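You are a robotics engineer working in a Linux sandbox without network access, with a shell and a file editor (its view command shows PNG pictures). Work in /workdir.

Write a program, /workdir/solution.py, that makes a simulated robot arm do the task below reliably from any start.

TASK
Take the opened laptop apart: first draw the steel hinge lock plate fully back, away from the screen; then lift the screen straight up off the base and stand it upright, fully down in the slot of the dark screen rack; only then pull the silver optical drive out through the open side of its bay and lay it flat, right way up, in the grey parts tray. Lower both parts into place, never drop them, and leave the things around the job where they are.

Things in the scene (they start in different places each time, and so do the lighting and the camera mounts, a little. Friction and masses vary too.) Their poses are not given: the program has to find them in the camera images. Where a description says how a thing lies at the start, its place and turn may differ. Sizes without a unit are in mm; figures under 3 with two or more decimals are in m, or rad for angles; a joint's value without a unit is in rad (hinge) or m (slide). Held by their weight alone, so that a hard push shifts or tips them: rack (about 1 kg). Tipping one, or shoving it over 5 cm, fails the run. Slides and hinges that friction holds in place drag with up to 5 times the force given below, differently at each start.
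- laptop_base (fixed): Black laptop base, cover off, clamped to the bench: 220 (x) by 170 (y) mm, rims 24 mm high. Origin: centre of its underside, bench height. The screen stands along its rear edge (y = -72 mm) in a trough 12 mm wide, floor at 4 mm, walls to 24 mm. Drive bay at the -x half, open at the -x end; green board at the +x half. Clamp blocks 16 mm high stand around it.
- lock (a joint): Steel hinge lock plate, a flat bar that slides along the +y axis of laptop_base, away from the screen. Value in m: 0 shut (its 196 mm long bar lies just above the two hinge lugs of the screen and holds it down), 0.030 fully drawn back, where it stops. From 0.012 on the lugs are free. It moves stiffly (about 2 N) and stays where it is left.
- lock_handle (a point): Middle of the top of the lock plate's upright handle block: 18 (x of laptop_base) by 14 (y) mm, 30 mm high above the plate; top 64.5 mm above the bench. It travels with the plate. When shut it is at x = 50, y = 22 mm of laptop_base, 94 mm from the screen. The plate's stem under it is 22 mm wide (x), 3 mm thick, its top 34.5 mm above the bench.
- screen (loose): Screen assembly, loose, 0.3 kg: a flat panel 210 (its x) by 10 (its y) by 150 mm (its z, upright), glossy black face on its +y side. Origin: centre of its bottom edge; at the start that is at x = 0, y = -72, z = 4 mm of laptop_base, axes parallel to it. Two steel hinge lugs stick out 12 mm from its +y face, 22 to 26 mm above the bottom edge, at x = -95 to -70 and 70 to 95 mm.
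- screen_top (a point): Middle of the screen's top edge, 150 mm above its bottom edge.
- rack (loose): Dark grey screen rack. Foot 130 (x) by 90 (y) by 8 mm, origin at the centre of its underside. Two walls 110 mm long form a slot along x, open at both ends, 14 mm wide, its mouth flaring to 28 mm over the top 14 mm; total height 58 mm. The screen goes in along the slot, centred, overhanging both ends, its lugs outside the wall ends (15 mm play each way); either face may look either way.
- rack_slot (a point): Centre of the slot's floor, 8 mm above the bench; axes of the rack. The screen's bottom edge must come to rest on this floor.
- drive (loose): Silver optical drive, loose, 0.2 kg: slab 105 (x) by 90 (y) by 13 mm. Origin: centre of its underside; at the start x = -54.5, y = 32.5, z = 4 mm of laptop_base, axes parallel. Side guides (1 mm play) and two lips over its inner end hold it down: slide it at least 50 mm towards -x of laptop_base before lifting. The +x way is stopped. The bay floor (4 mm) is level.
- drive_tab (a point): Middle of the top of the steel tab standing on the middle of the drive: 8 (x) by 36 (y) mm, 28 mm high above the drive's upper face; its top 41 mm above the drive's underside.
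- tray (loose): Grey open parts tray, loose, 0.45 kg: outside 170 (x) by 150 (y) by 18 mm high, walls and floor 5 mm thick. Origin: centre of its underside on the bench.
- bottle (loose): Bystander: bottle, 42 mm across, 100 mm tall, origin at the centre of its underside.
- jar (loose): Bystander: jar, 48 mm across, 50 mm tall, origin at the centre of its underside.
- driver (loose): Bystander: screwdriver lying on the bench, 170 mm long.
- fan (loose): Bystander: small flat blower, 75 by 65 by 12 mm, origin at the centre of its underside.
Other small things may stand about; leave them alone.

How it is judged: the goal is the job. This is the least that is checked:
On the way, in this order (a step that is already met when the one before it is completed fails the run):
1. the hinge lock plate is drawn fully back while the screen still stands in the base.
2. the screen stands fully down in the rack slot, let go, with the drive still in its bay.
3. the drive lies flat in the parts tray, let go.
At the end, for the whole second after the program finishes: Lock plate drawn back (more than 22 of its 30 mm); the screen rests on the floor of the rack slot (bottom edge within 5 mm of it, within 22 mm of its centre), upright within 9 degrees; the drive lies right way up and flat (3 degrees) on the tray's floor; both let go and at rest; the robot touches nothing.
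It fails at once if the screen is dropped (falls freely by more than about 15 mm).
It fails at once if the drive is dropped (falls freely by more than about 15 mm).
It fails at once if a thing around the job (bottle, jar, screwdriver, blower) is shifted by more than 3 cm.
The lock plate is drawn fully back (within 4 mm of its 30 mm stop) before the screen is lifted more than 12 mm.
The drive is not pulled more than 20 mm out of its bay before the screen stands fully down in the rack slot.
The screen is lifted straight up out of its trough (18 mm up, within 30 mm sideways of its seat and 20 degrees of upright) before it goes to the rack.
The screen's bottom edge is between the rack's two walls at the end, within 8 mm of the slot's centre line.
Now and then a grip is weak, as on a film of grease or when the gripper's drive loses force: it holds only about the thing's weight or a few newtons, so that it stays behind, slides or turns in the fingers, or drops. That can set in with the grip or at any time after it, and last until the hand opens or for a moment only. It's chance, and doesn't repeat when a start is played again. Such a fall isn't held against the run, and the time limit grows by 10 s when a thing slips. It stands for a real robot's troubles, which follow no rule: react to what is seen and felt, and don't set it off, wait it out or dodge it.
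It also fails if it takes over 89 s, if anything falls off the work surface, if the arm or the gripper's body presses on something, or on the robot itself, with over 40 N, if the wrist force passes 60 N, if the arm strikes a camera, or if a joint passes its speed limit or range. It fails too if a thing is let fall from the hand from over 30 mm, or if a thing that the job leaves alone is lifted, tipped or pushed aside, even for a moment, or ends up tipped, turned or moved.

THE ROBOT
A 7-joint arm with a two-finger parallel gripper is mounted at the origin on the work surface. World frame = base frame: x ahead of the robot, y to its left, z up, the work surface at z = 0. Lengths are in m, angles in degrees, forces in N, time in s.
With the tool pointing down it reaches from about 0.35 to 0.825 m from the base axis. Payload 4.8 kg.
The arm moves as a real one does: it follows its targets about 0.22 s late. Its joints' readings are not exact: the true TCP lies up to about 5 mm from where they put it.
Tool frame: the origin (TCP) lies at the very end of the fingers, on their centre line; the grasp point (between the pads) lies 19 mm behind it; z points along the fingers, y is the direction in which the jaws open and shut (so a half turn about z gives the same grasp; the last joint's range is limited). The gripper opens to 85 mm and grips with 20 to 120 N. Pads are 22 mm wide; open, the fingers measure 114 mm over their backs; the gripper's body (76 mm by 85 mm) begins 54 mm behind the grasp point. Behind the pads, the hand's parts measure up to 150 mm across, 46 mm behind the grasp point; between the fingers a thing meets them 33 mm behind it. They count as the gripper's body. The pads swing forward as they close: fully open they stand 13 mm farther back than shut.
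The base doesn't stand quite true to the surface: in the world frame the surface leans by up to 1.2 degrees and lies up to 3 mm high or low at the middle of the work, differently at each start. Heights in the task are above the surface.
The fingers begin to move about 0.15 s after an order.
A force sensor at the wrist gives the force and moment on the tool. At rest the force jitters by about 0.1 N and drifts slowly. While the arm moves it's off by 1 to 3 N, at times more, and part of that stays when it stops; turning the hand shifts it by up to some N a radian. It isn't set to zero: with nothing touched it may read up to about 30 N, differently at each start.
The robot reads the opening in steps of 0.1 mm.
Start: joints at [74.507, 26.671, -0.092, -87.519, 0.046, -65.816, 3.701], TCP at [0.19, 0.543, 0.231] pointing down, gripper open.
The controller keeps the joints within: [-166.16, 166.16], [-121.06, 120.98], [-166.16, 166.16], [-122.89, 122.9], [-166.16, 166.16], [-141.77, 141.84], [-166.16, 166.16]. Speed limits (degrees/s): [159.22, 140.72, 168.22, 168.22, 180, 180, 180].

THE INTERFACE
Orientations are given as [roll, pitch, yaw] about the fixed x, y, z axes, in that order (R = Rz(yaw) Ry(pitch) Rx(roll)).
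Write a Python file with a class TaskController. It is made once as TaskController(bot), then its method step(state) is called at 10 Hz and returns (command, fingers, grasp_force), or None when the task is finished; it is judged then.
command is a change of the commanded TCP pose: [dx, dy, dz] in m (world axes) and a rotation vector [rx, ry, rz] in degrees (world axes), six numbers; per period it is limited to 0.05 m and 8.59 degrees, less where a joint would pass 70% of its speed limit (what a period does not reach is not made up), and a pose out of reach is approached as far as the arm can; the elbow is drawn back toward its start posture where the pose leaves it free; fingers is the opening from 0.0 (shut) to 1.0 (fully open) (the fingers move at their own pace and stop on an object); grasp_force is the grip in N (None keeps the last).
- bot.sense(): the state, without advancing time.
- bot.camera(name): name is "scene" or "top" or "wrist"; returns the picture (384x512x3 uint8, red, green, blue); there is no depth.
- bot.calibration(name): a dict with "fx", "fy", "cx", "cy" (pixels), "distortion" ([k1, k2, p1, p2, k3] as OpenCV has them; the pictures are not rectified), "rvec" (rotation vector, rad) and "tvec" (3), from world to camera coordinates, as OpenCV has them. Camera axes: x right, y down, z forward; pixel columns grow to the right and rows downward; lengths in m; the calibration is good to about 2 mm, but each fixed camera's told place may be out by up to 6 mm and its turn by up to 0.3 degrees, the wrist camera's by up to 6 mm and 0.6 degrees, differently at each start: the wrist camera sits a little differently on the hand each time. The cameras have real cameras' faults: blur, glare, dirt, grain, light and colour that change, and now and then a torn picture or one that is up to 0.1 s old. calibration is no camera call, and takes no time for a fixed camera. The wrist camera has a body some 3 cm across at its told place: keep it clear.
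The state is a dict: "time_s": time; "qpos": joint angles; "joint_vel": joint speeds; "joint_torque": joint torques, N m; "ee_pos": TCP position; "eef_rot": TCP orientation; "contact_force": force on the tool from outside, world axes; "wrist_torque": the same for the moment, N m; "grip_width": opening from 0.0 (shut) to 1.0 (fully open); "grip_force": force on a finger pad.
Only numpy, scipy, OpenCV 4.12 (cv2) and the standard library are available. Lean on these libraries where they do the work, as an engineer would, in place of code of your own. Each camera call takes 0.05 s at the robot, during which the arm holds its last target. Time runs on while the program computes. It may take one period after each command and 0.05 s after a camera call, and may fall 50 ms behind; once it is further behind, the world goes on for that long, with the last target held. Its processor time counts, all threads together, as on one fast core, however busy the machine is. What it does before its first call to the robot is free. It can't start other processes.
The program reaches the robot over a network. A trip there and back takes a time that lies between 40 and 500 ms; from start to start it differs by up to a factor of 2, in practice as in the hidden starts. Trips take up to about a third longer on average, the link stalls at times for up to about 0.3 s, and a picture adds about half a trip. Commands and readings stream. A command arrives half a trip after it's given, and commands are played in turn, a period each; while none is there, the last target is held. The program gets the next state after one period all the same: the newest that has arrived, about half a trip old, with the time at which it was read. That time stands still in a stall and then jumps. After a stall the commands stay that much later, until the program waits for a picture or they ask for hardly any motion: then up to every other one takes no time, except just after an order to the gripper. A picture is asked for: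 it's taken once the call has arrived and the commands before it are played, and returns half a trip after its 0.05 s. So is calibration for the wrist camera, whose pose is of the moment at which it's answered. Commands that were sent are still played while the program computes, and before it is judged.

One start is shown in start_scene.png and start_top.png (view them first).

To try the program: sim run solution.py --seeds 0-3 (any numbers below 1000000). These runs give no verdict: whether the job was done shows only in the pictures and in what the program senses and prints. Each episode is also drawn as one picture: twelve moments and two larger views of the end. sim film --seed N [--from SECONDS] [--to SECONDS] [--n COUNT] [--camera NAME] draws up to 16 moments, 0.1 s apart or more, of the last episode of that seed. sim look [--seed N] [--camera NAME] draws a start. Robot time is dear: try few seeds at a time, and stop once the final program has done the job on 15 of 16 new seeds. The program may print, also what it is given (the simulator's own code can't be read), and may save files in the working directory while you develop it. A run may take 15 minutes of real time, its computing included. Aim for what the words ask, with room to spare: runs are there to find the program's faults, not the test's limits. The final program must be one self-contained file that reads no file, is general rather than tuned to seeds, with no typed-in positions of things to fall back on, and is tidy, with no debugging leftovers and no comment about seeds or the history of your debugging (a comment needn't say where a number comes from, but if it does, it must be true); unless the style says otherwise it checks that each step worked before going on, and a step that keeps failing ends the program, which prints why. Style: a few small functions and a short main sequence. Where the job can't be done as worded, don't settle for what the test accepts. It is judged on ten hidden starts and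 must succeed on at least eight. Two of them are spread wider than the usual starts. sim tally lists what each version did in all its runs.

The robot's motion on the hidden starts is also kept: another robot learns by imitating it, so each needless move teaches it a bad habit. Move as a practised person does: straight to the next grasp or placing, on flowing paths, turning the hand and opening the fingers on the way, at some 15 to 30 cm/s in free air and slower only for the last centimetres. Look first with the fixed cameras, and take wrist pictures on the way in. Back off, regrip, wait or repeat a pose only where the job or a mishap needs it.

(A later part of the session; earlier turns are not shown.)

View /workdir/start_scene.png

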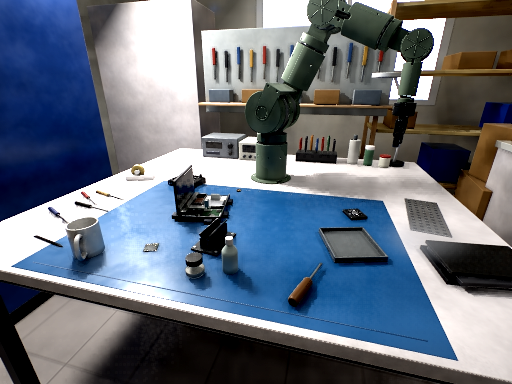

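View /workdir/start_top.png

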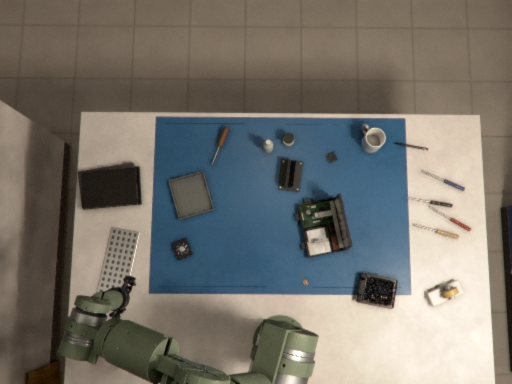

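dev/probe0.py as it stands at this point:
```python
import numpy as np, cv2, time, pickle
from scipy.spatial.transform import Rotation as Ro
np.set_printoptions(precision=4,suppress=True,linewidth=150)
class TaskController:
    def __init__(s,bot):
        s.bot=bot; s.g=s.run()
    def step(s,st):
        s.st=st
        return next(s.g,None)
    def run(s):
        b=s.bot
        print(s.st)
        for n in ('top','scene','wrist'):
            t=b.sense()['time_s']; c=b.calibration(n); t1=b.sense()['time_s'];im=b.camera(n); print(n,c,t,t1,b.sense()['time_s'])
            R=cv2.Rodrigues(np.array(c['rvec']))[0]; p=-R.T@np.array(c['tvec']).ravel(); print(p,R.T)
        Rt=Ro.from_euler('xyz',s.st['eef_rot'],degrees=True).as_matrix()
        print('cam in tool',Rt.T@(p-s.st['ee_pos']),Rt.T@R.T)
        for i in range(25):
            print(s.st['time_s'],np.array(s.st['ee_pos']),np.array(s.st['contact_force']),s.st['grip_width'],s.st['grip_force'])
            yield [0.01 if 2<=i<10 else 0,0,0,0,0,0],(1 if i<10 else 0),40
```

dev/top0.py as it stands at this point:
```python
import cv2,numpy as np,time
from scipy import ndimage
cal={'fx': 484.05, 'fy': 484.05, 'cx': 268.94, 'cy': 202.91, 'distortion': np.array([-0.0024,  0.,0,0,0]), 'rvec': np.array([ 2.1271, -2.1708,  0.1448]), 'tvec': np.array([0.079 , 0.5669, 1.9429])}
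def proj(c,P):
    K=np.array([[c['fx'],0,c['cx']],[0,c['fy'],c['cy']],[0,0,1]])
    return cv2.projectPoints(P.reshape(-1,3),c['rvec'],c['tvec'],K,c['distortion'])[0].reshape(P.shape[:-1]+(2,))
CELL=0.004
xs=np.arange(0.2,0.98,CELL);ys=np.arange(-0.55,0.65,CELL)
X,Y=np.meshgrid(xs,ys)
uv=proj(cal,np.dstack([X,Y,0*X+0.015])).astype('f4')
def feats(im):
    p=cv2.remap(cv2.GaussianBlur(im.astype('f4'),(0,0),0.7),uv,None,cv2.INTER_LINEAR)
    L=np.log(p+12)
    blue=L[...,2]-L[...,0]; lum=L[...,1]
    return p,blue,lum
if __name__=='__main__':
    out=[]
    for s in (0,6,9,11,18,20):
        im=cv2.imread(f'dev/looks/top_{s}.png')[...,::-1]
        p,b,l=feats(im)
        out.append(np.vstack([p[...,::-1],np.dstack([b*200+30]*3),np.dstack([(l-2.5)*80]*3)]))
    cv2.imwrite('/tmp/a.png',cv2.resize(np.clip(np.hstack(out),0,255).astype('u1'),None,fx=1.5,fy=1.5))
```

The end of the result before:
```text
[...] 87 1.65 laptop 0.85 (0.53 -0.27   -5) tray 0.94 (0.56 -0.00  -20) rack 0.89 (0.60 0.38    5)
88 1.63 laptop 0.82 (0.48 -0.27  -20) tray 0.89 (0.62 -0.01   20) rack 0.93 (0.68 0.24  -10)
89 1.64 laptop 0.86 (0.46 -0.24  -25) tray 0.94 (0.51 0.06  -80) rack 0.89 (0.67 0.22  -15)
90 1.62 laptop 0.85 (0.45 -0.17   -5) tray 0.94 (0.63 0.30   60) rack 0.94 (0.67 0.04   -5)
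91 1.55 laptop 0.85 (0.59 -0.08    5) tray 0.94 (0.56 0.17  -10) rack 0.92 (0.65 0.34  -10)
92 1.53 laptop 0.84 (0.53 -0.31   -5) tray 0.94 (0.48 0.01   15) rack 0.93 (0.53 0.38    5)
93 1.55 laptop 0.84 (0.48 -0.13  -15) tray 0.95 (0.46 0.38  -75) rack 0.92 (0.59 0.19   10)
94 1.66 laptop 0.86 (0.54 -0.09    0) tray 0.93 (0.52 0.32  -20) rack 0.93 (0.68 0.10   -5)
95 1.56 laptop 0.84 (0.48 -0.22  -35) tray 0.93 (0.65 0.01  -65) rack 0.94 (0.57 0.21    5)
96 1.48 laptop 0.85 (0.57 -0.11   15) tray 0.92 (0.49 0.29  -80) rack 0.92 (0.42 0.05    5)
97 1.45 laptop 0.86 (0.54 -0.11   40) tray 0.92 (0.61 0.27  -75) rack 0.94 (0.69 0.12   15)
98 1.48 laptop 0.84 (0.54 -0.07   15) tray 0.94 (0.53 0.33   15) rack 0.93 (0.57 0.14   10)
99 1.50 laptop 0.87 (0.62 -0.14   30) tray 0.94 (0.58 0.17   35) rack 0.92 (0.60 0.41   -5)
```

```bash
cd /workdir; (sed '/^if __name__/,$d' dev/top1.py; cat <<'E'
import pickle,os
np.set_printoptions(precision=4,suppress=True,linewidth=170)
def down(yaw): return Ro.from_euler('xyz',[np.pi,0,yaw])
def at(o,x,y,z):
    c,s=np.cos(o[3]),np.sin(o[3]); return np.array([o[1]+c*x-s*y,o[2]+s*x+c*y,z])
class TaskController:
    def __init__(s,bot):
        s.bot=bot; s.g=s.run(); s.f=1.; s.log=[]
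    def step(s,st):
        s.st=st
        return next(s.g,None)
    def send(s,p,R):
        c=np.r_[p-s.p,(R*s.R.inv()).as_rotvec(degrees=True)]; s.p,s.R=p,R
        return c,s.f,30
    def move(s,p,yaw,v=.25):
        p0,R0=s.p,s.R; rv=(down(yaw)*R0.inv()).as_rotvec()
        n=int(max(np.linalg.norm(p-p0)/v,np.linalg.norm(rv)/1.2,.3)*15)+1
        for i in range(1,n+1):
            u=i/n;u=u*u*(3-2*u)
            yield s.send(p0+u*(p-p0),Ro.from_rotvec(u*rv)*R0)
    def wait(s,n):
        for i in range(n): yield s.send(s.p,s.R)
    def snap(s,tag):
        yield from s.wait(4)
        im=s.bot.camera('wrist');st=s.bot.sense();c=s.bot.calibration('wrist')
        R=cv2.Rodrigues(np.array(c['rvec']))[0]; p=-R.T@np.array(c['tvec']).ravel()
        Rt=Ro.from_euler('xyz',st['eef_rot'],degrees=True).as_matrix()
        print(tag,'%.2f'%st['time_s'],'cam in tool',Rt.T@(p-st['ee_pos']),Ro.from_matrix(Rt.T@R.T).as_euler('xyz',degrees=True),'err',st['ee_pos']-s.p,st['qpos'].round(0),st['contact_force'])
        s.log.append((tag,im,st,c))
    def run(s):
        b=s.bot; s.p=np.array(s.st['ee_pos']);s.R=Ro.from_euler('xyz',s.st['eef_rot'],degrees=True)
        top=b.camera('top');ct=b.calibration('top');s.log.append(('top',top,s.st,ct))
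        s.log.append(('scene',b.camera('scene'),s.st,b.calibration('scene')))
        r=search(top,ct);print(r);L,K,Ty=r['laptop'],r['rack'],r['tray']
        yield from s.snap('start')
        yield from s.move(at(K,0,-.06,.22),K[3]); yield from s.snap('rack')
        yield from s.move(at(L,.03,.03,.20),L[3]); yield from s.snap('lap_hi')
        s.f=.55
        yield from s.move(at(L,.05,.03,.12),L[3]); yield from s.snap('lap_lo')
        yield from s.move(at(L,.0,.03,.2),L[3])
        yield from s.move(at(L,.0,-.072,.2),L[3]); yield from s.snap('screen')
        yield from s.move(at(L,-.0545,.0325,.2),L[3]+np.pi/2)
        yield from s.move(at(L,-.0545,.0325,.12),L[3]+np.pi/2); yield from s.snap('drive')
        yield from s.move(at(L,-.0545,.0325,.2),L[3]+np.pi/2)
        s.f=0
        yield from s.move(at(Ty,0,0,.12),L[3]+np.pi/2); yield from s.snap('tray')
        yield from s.move(at(Ty,0,0,.02),L[3]+np.pi/2); yield from s.wait(4)
        f0=s.st['contact_force']
        if s.st['grip_width']<.1 and not os.path.exists('/workdir/dev/data/p0.pkl'):
          for i in range(40):
            yield s.send(s.p-[0,0,.001],s.R)
            f=s.st['contact_force']-f0
            print('%.2f %.4f'%(s.st['time_s'],s.p[2]),s.st['ee_pos'],f)
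            if f[2]>8:break
          for i in range(8):
            yield from s.wait(1);print('%.2f %.4f'%(s.st['time_s'],s.p[2]),s.st['ee_pos'],s.st['contact_force']-f0)
        n=len([f for f in os.listdir('/workdir/dev/data') if f[0]=='p'])
        pickle.dump((r,s.log),open(f'/workdir/dev/data/p{n}.pkl','wb'))
E
) > dev/probe1.py; sim run dev/probe1.py --seeds 1; ls dev/data
```

```text
seed 1: ran (24.16 s, 1.97 s of it while the program computed)
  peaks (forces smoothed over 0.04 s; joint_speed as a share of its limit): {'wrist_N': 53.46, 'joint_speed': 0.31}
  printed:
    {'laptop': (0.8585994839668274, np.float64(0.5700000000000004), np.float64(-0.10999999999999954), np.float64(0.08726646259971647)), 'tray': (0.9391436576843262, np.float64(0.4750000000000003), np.float64(0.3850000000000008), np.float64(0.08726646259971647)), 'rack': (0.9175471663475037, np.float64(0.6250000000000004), np.float64(0.14000000000000068), np.float64(-0.08726646259971647))}
    start 2.77 cam in tool [ 0.078  -0.0161 -0.1435] [-18.103   -0.1051  89.9812] err [-0.  0.  0.] [ 75.  27.  -0. -88.   0. -66.   4.] [  1.7253 -11.7343  -5.2597]
    rack 7.19 cam in tool [ 0.0784 -0.0162 -0.1446] [-18.0088  -0.1387  89.9779] err [ 0.0015  0.0013 -0.0006] [ 16.  36.  -8. -76.   5. -69.  12.] [  1.2293 -11.4799  -5.6974]
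    lap_hi 8.81 cam in tool [ 0.078  -0.016  -0.1436] [-18.0924  -0.1032  89.9483] err [0.0003 0.0017 0.0007] [ -1.  33.  -4. -83.   3. -64. -11.] [  1.568  -11.3462  -5.2578]
    lap_lo 9.92 cam in tool [ 0.0782 -0.0162 -0.1444] [-18.0132  -0.0985  89.9751] err [-0.0001  0.0003  0.0003] [ -2.  39.  -2. -85.   2. -56. -10.] [  1.1483 -11.4657  -5.4943]
    screen 11.83 cam in tool [ 0.0781 -0.0159 -0.1435] [-18.1054  -0.0903  89.9577] err [-0.0005  0.0022 -0.0014] [-13.  32.  -2. -84.   1. -64. -20.] [  1.4159 -11.809   -5.3207]
    drive 14.95 cam in tool [ 0.0782 -0.0164 -0.1436] [-18.099   -0.0893  89.9985] err [-0.0006  0.      0.0017] [  -9.   27.    6. -106.   -3.  -48.  -97.] [  1.7411 -11.3769  -5.3554]
    tray 19.02 cam in tool [ 0.0782 -0.0162 -0.1434] [-18.0601  -0.1567  90.0559] err [ 0.0018 -0.0006  0.0018] [ 39.  36.   6. -89.  -4. -55. -49.] [  2.1642 -11.9138  -5.1334]
    20.19 0.0190 [0.4757 0.3852 0.0204] [0.1195 0.1108 0.4295]
    20.29 0.0180 [0.4756 0.3856 0.0209] [ 0.1417 -0.0495 -0.0083]
    20.39 0.0170 [0.4758 0.3858 0.021 ] [ 0.3273 -0.1034  0.0236]
    20.49 0.0160 [0.476  0.386  0.0211] [ 0.3357 -0.2121 -0.1788]
    20.59 0.0150 [0.4762 0.3862 0.0212] [ 0.3753 -0.5865  0.2489]
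    20.69 0.0140 [0.4763 0.3863 0.0208] [ 0.1688 -0.6436  0.8151]
    20.79 0.0130 [0.4757 0.3858 0.019 ] [ 0.097  -0.1547  0.8265]
    20.89 0.0120 [0.4749 0.3851 0.0162] [-0.1275 -1.1448 -0.1636]
    20.99 0.0110 [0.4741 0.3844 0.0138] [ 0.4986 -0.0188  0.096 ]
    21.08 0.0100 [0.4738 0.3841 0.0123] [ 0.1651 -0.6232  0.1642]
    21.19 0.0090 [0.4737 0.384  0.0113] [ 0.6065 -0.2686 -0.0265]
    21.29 0.0080 [0.4737 0.384  0.0107] [0.556  0.1255 0.2212]
    21.39 0.0070 [0.4736 0.384  0.0098] [ 0.0752 -0.1547  0.4398]
    21.49 0.0060 [0.4734 0.3838 0.0086] [-0.1318 -0.1182  0.1645]
    21.59 0.0050 [0.474  0.3844 0.0078] [ 0.4219 -0.2027  0.4549]
    21.69 0.0040 [0.4748 0.385  0.0071] [ 0.1497 -0.0414  0.663 ]
    21.79 0.0030 [0.475  0.3852 0.0062] [0.5933 0.1873 0.3467]
    21.89 0.0020 [0.475  0.3852 0.0053] [-0.111  -0.2938  0.4467]
    21.99 0.0010 [0.4751 0.3853 0.0047] [-8.0883 -2.1957 33.0011]
    22.09 0.0010 [0.4756 0.3855 0.0047] [-6.0765 -3.0411 30.7729]
    22.19 0.0010 [0.4762 0.3857 0.0046] [-9.5503 -3.4966 49.3748]
    22.29 0.0010 [0.4765 0.3858 0.0046] [-9.2059 -4.3679 50.3999]
    22.39 0.0010 [0.4766 0.3859 0.0045] [-9.7093 -4.4893 52.6878]
    22.48 0.0010 [0.4767 0.3859 0.0045] [-9.5584 -4.536  52.1094]
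    22.59 0.0010 [0.4767 0.3859 0.0045] [-9.7027 -4.5031 52.5156]
    22.69 0.0010 [0.4767 0.3859 0.0045] [-9.6716 -4.646  52.6282]
    22.78 0.0010 [0.4768 0.3859 0.0045] [-9.7004 -4.5974 52.6409]
seed 1 drawn, picture: /workdir/pics/film_2_1.png
1 run
p0.pkl
```

```bash
cd /workdir; cat > dev/show.py <<'E'
import pickle,sys,cv2,numpy as np
r,log=pickle.load(open(sys.argv[1],'rb'))
ims=[]
for tag,im,st,c in log[2:]:
    g=(255*(im/max(np.percentile(im,99.5),1)).clip(0,1)**.6).astype('u1')[...,::-1]
    g=cv2.resize(g,None,fx=1.3,fy=1.3,interpolation=cv2.INTER_CUBIC)
    cv2.putText(g,tag+' %d'%im.mean(),(5,20),0,.7,(0,255,255),2);ims.append(g)
while len(ims)%3: ims.append(ims[0]*0)
cv2.imwrite('/tmp/a.png',np.vstack([np.hstack(ims[i:i+3]) for i in range(0,len(ims),3)]))
E
python3 dev/show.py dev/data/p0.pkl
```

View /tmp/a.png

View /workdir/pics/film_2_1.png

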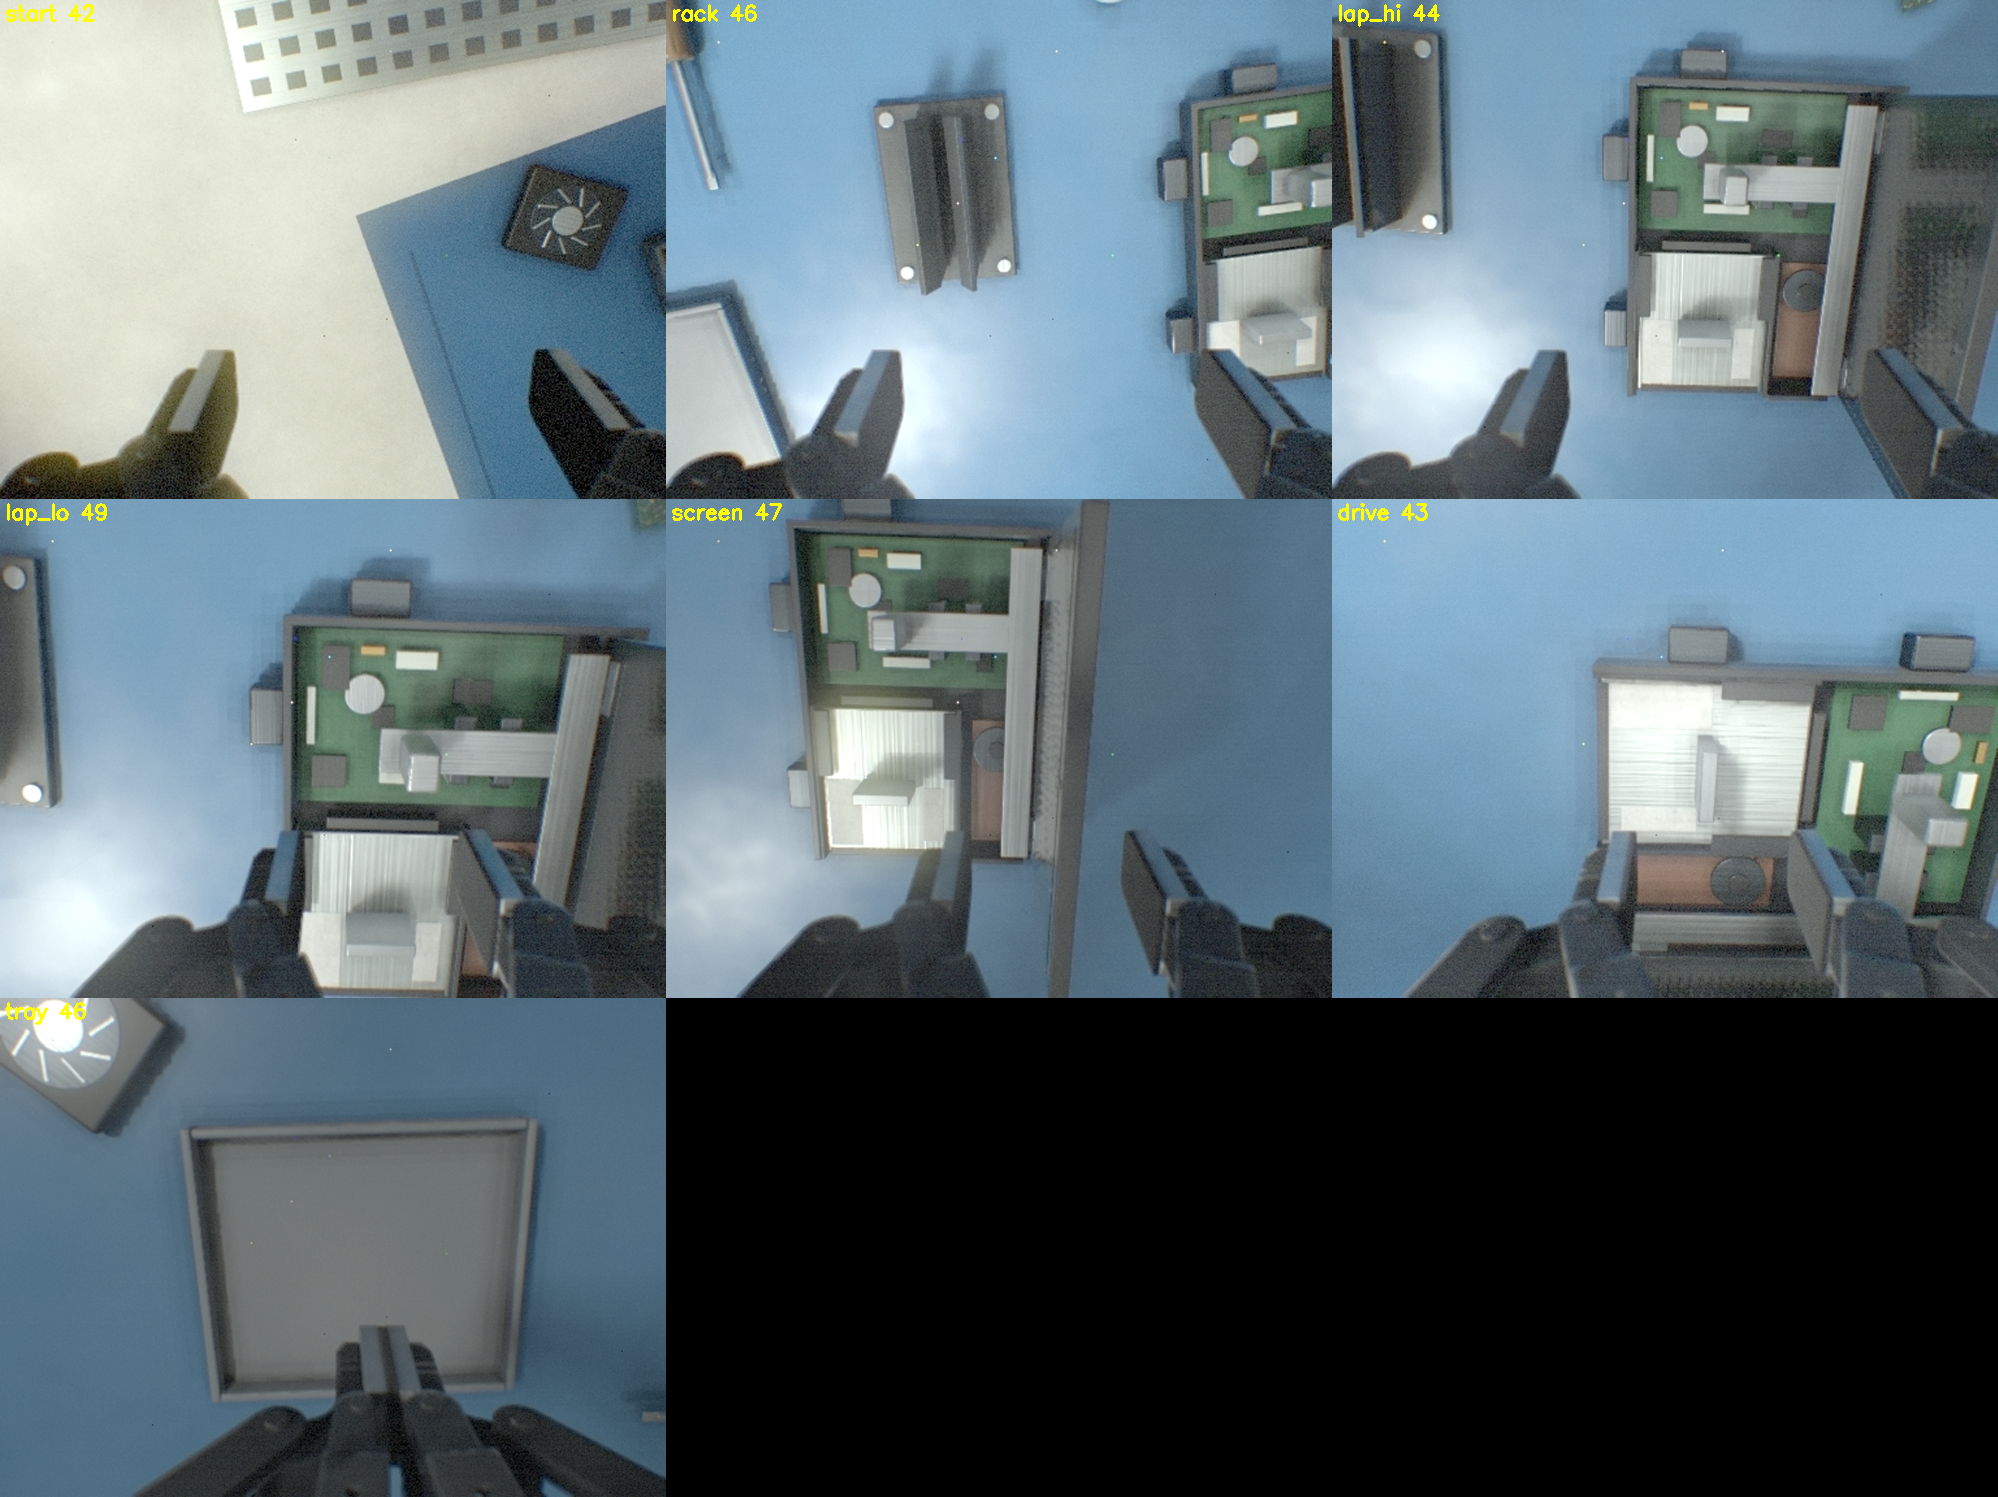

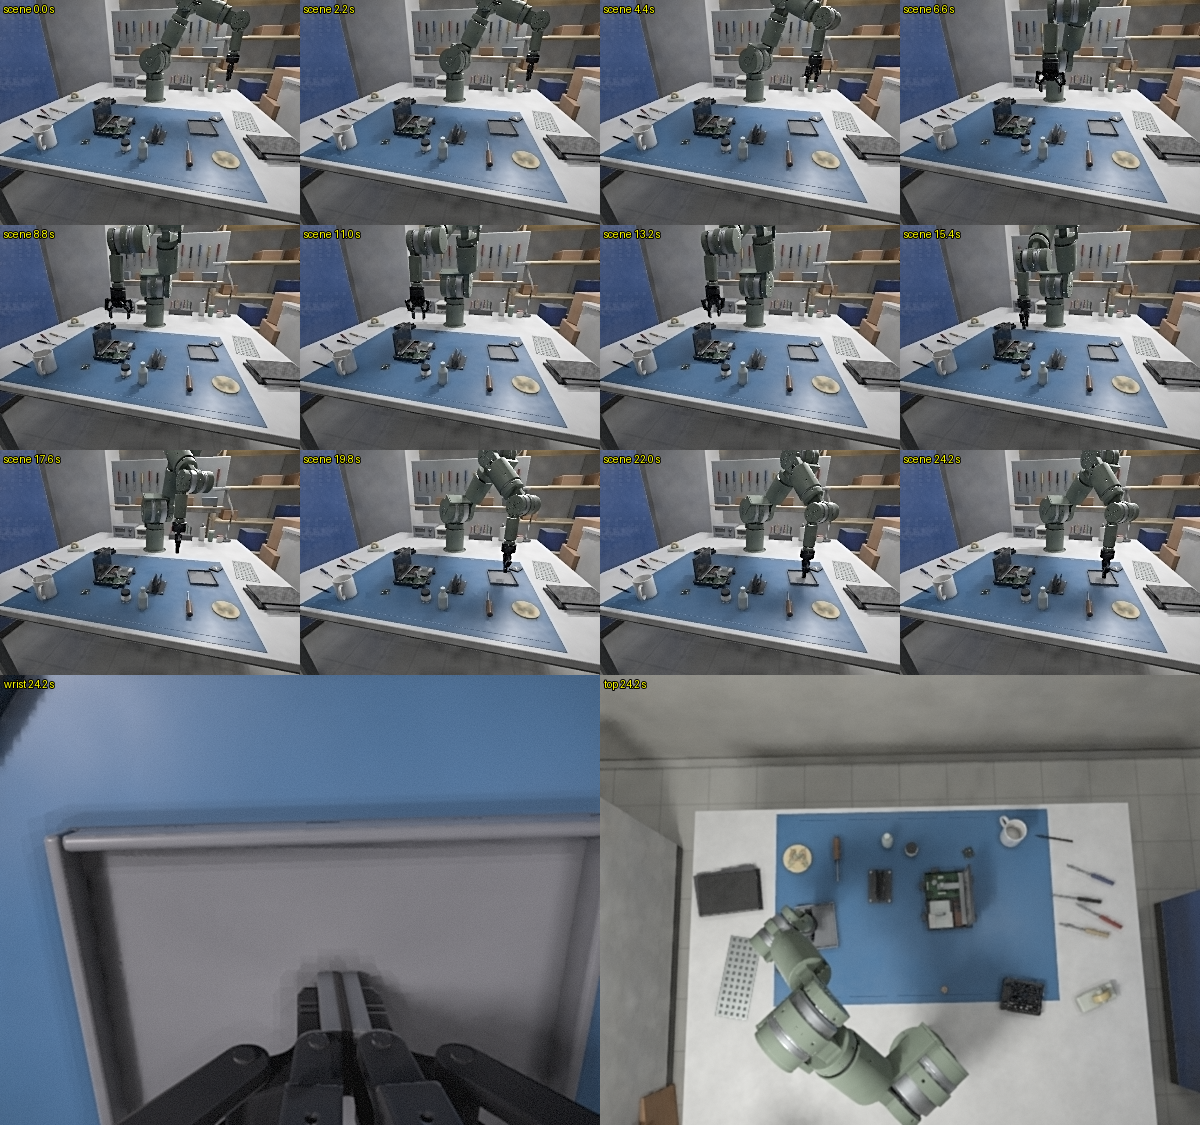

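```bash
cd /workdir; sed -i 's/yield from s.move(at(Ty,0,0,.02),L\[3\]+np.pi\/2); yield from s.wait(4)/pass/' dev/probe1.py; sim run dev/probe1.py --seeds 9-11 | cut -c1-200; python3 dev/show.py dev/data/p1.pkl; cp /tmp/a.png /tmp/b.png;  python3 dev/show.py dev/data/p3.pkl; ls dev/data
```

View /tmp/b.png

```text
seed 9: ran (21.02 s, 1.95 s of it while the program computed)
  peaks (forces smoothed over 0.04 s; joint_speed as a share of its limit): {'wrist_N': 1.32, 'joint_speed': 0.32}
  printed:
    {'laptop': (0.8621638417243958, np.float64(0.5250000000000004), np.float64(-0.19499999999999962), np.float64(0.17453292519943295)), 'tray': (0.9448873400688171, np.float64(0.6400000000000005), np.
    start 2.81 cam in tool [ 0.078  -0.0161 -0.1435] [-18.1023  -0.1057  89.9804] err [ 0. -0. -0.] [ 75.  27.  -0. -88.   0. -66.   4.] [-6.5373 -4.2579 -9.0336]
    rack 6.35 cam in tool [ 0.0785 -0.0161 -0.1444] [-18.0351  -0.1434  89.9859] err [ 0.0008  0.0016 -0.0009] [ 33.  40.  -4. -67.   3. -73.  23.] [-6.8571 -4.8052 -9.7726]
    lap_hi 9.90 cam in tool [ 0.0781 -0.0158 -0.1435] [-18.12    -0.0639  89.9324] err [ 0.0008  0.0018 -0.0013] [ -9.  29.  -5. -89.   3. -62. -25.] [-6.2856 -4.7902 -8.8977]
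    lap_lo 11.04 cam in tool [ 0.0781 -0.0162 -0.1442] [-18.0229  -0.0824  89.975 ] err [0.0002 0.0002 0.0006] [-10.  36.  -3. -90.   2. -54. -23.] [-6.5999 -4.4957 -9.7339]
    screen 12.99 cam in tool [ 0.0781 -0.0159 -0.1439] [-18.0681  -0.081   89.958 ] err [-0.0005  0.002  -0.0016] [-21.  32.  -2. -85.   1. -64. -34.] [-6.7852 -4.9906 -9.2774]
    drive 16.16 cam in tool [ 0.0783 -0.0164 -0.1436] [-18.1089  -0.0858  89.9971] err [-0.0005  0.0003  0.0018] [ -19.   25.    4. -109.   -2.  -46. -114.] [-6.9337 -4.4799 -9.3455]
    tray 19.62 cam in tool [ 0.0773 -0.016  -0.1433] [-18.1937  -0.1131  90.0435] err [0.0008 0.0011 0.0021] [ 12.  40.   7. -81.  -5. -59. -80.] [-7.215 -4.423 -9.192]
seed 10: ran (20.41 s, 1.9 s of it while the program computed)
  peaks (forces smoothed over 0.04 s; joint_speed as a share of its limit): {'wrist_N': 1.28, 'joint_speed': 0.29}
  printed:
    {'laptop': (0.8432091474533081, np.float64(0.5650000000000004), np.float64(-0.1899999999999996), np.float64(-0.4363323129985824)), 'tray': (0.9390416741371155, np.float64(0.5300000000000004), np.f
    start 2.67 cam in tool [ 0.078  -0.0161 -0.1435] [-18.1027  -0.1053  89.9799] err [ 0. -0.  0.] [ 75.  27.  -0. -88.   0. -66.   4.] [ 4.2693 21.3226 12.3093]
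    rack 7.59 cam in tool [ 0.0783 -0.016  -0.1442] [-18.0342  -0.0928  89.9776] err [ 0.0015  0.001  -0.0006] [  8.  31. -10. -85.   6. -65. -19.] [ 3.5945 21.575  12.4145]
    lap_hi 9.18 cam in tool [ 0.0785 -0.0159 -0.1441] [-18.0488  -0.0569  89.9768] err [-0.0001  0.0028 -0.0019] [ -6.  38. -11. -76.   7. -67.   7.] [ 4.2765 20.9051 11.8666]
    lap_lo 10.28 cam in tool [ 0.0782 -0.0163 -0.1448] [-17.9924  -0.1434  89.9678] err [-0.0001  0.0005  0.0002] [-10.  43.  -6. -78.   5. -59.   9.] [ 4.0251 21.3013 12.9746]
    screen 12.17 cam in tool [ 0.0781 -0.0161 -0.1434] [-18.1037  -0.1044  89.9495] err [0.0004 0.0015 0.0009] [-19.  31.  -5. -85.   3. -63.   1.] [ 4.4516 21.3597 12.6218]
    drive 15.31 cam in tool [ 0.078  -0.0164 -0.1436] [-18.0915  -0.0987  89.9992] err [-0.0012  0.      0.0013] [ -15.   29.    6. -101.   -4.  -50.  -72.] [ 3.8491 21.4283 12.2305]
    tray 19.03 cam in tool [ 0.0781 -0.0161 -0.1434] [-18.1034  -0.1295  90.0439] err [ 0.0017 -0.0009  0.0019] [ 28.  35.   5. -91.  -4. -54. -31.] [ 4.1851 21.0542 12.4192]
seed 11: ran (21.05 s, 1.97 s of it while the program computed)
  peaks (forces smoothed over 0.04 s; joint_speed as a share of its limit): {'wrist_N': 1.18, 'joint_speed': 0.32}
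  printed:
    {'laptop': (0.7857722043991089, np.float64(0.4600000000000003), np.float64(-0.32499999999999973), np.float64(-0.17453292519943295)), 'tray': (0.927160382270813, np.float64(0.4450000000000003), np.
    start 2.70 cam in tool [ 0.078  -0.0161 -0.1435] [-18.1024  -0.1053  89.9805] err [ 0.  0. -0.] [ 75.  27.  -0. -88.   0. -66.   4.] [-9.6239  6.0734 -7.1632]
    rack 7.36 cam in tool [ 0.0784 -0.016  -0.1444] [-18.0156  -0.0958  89.9767] err [ 0.0014  0.001  -0.0006] [ 10.  28. -13. -90.   7. -63. -15.] [-9.6533  6.2921 -7.8172]
    lap_hi 9.62 cam in tool [ 0.0783 -0.0159 -0.1434] [-18.1149  -0.0962  89.9888] err [ 0.0012  0.0016 -0.001 ] [-21.  32. -10. -86.   6. -63. -22.] [-9.8439  6.2585 -7.2371]
    lap_lo 10.69 cam in tool [ 0.0782 -0.0162 -0.144 ] [-18.041   -0.0953  89.9735] err [-0.0002  0.0004  0.0002] [-23.  38.  -6. -88.   5. -55. -21.] [-9.6383  6.152  -7.0216]
    screen 12.56 cam in tool [ 0.0781 -0.016  -0.1437] [-18.0839  -0.0979  89.9513] err [-0.0002  0.0021 -0.0021] [-35.  32.  -4. -85.   2. -64. -30.] [-9.8815  6.2007 -7.2855]
    drive 15.63 cam in tool [ 0.0782 -0.0163 -0.1435] [-18.102   -0.0916  89.9908] err [-0.0004  0.0003  0.0018] [ -33.   25.    4. -108.   -2.  -47. -108.] [-9.0979  6.2645 -7.    ]
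    tray 19.69 cam in tool [ 0.0782 -0.0161 -0.1434] [-18.0915  -0.116   89.9926] err [0.0018 0.0002 0.0016] [  27.   25.    2. -109.   -2.  -46.  -50.] [-9.3904  5.8343 -7.3145]
seed 9 drawn, picture: /workdir/pics/film_5_9.png
seed 10 drawn, picture: /workdir/pics/film_5_10.png
seed 11 drawn, picture: /workdir/pics/film_5_11.png
3 run
p0.pkl
p1.pkl
p2.pkl
p3.pkl
```

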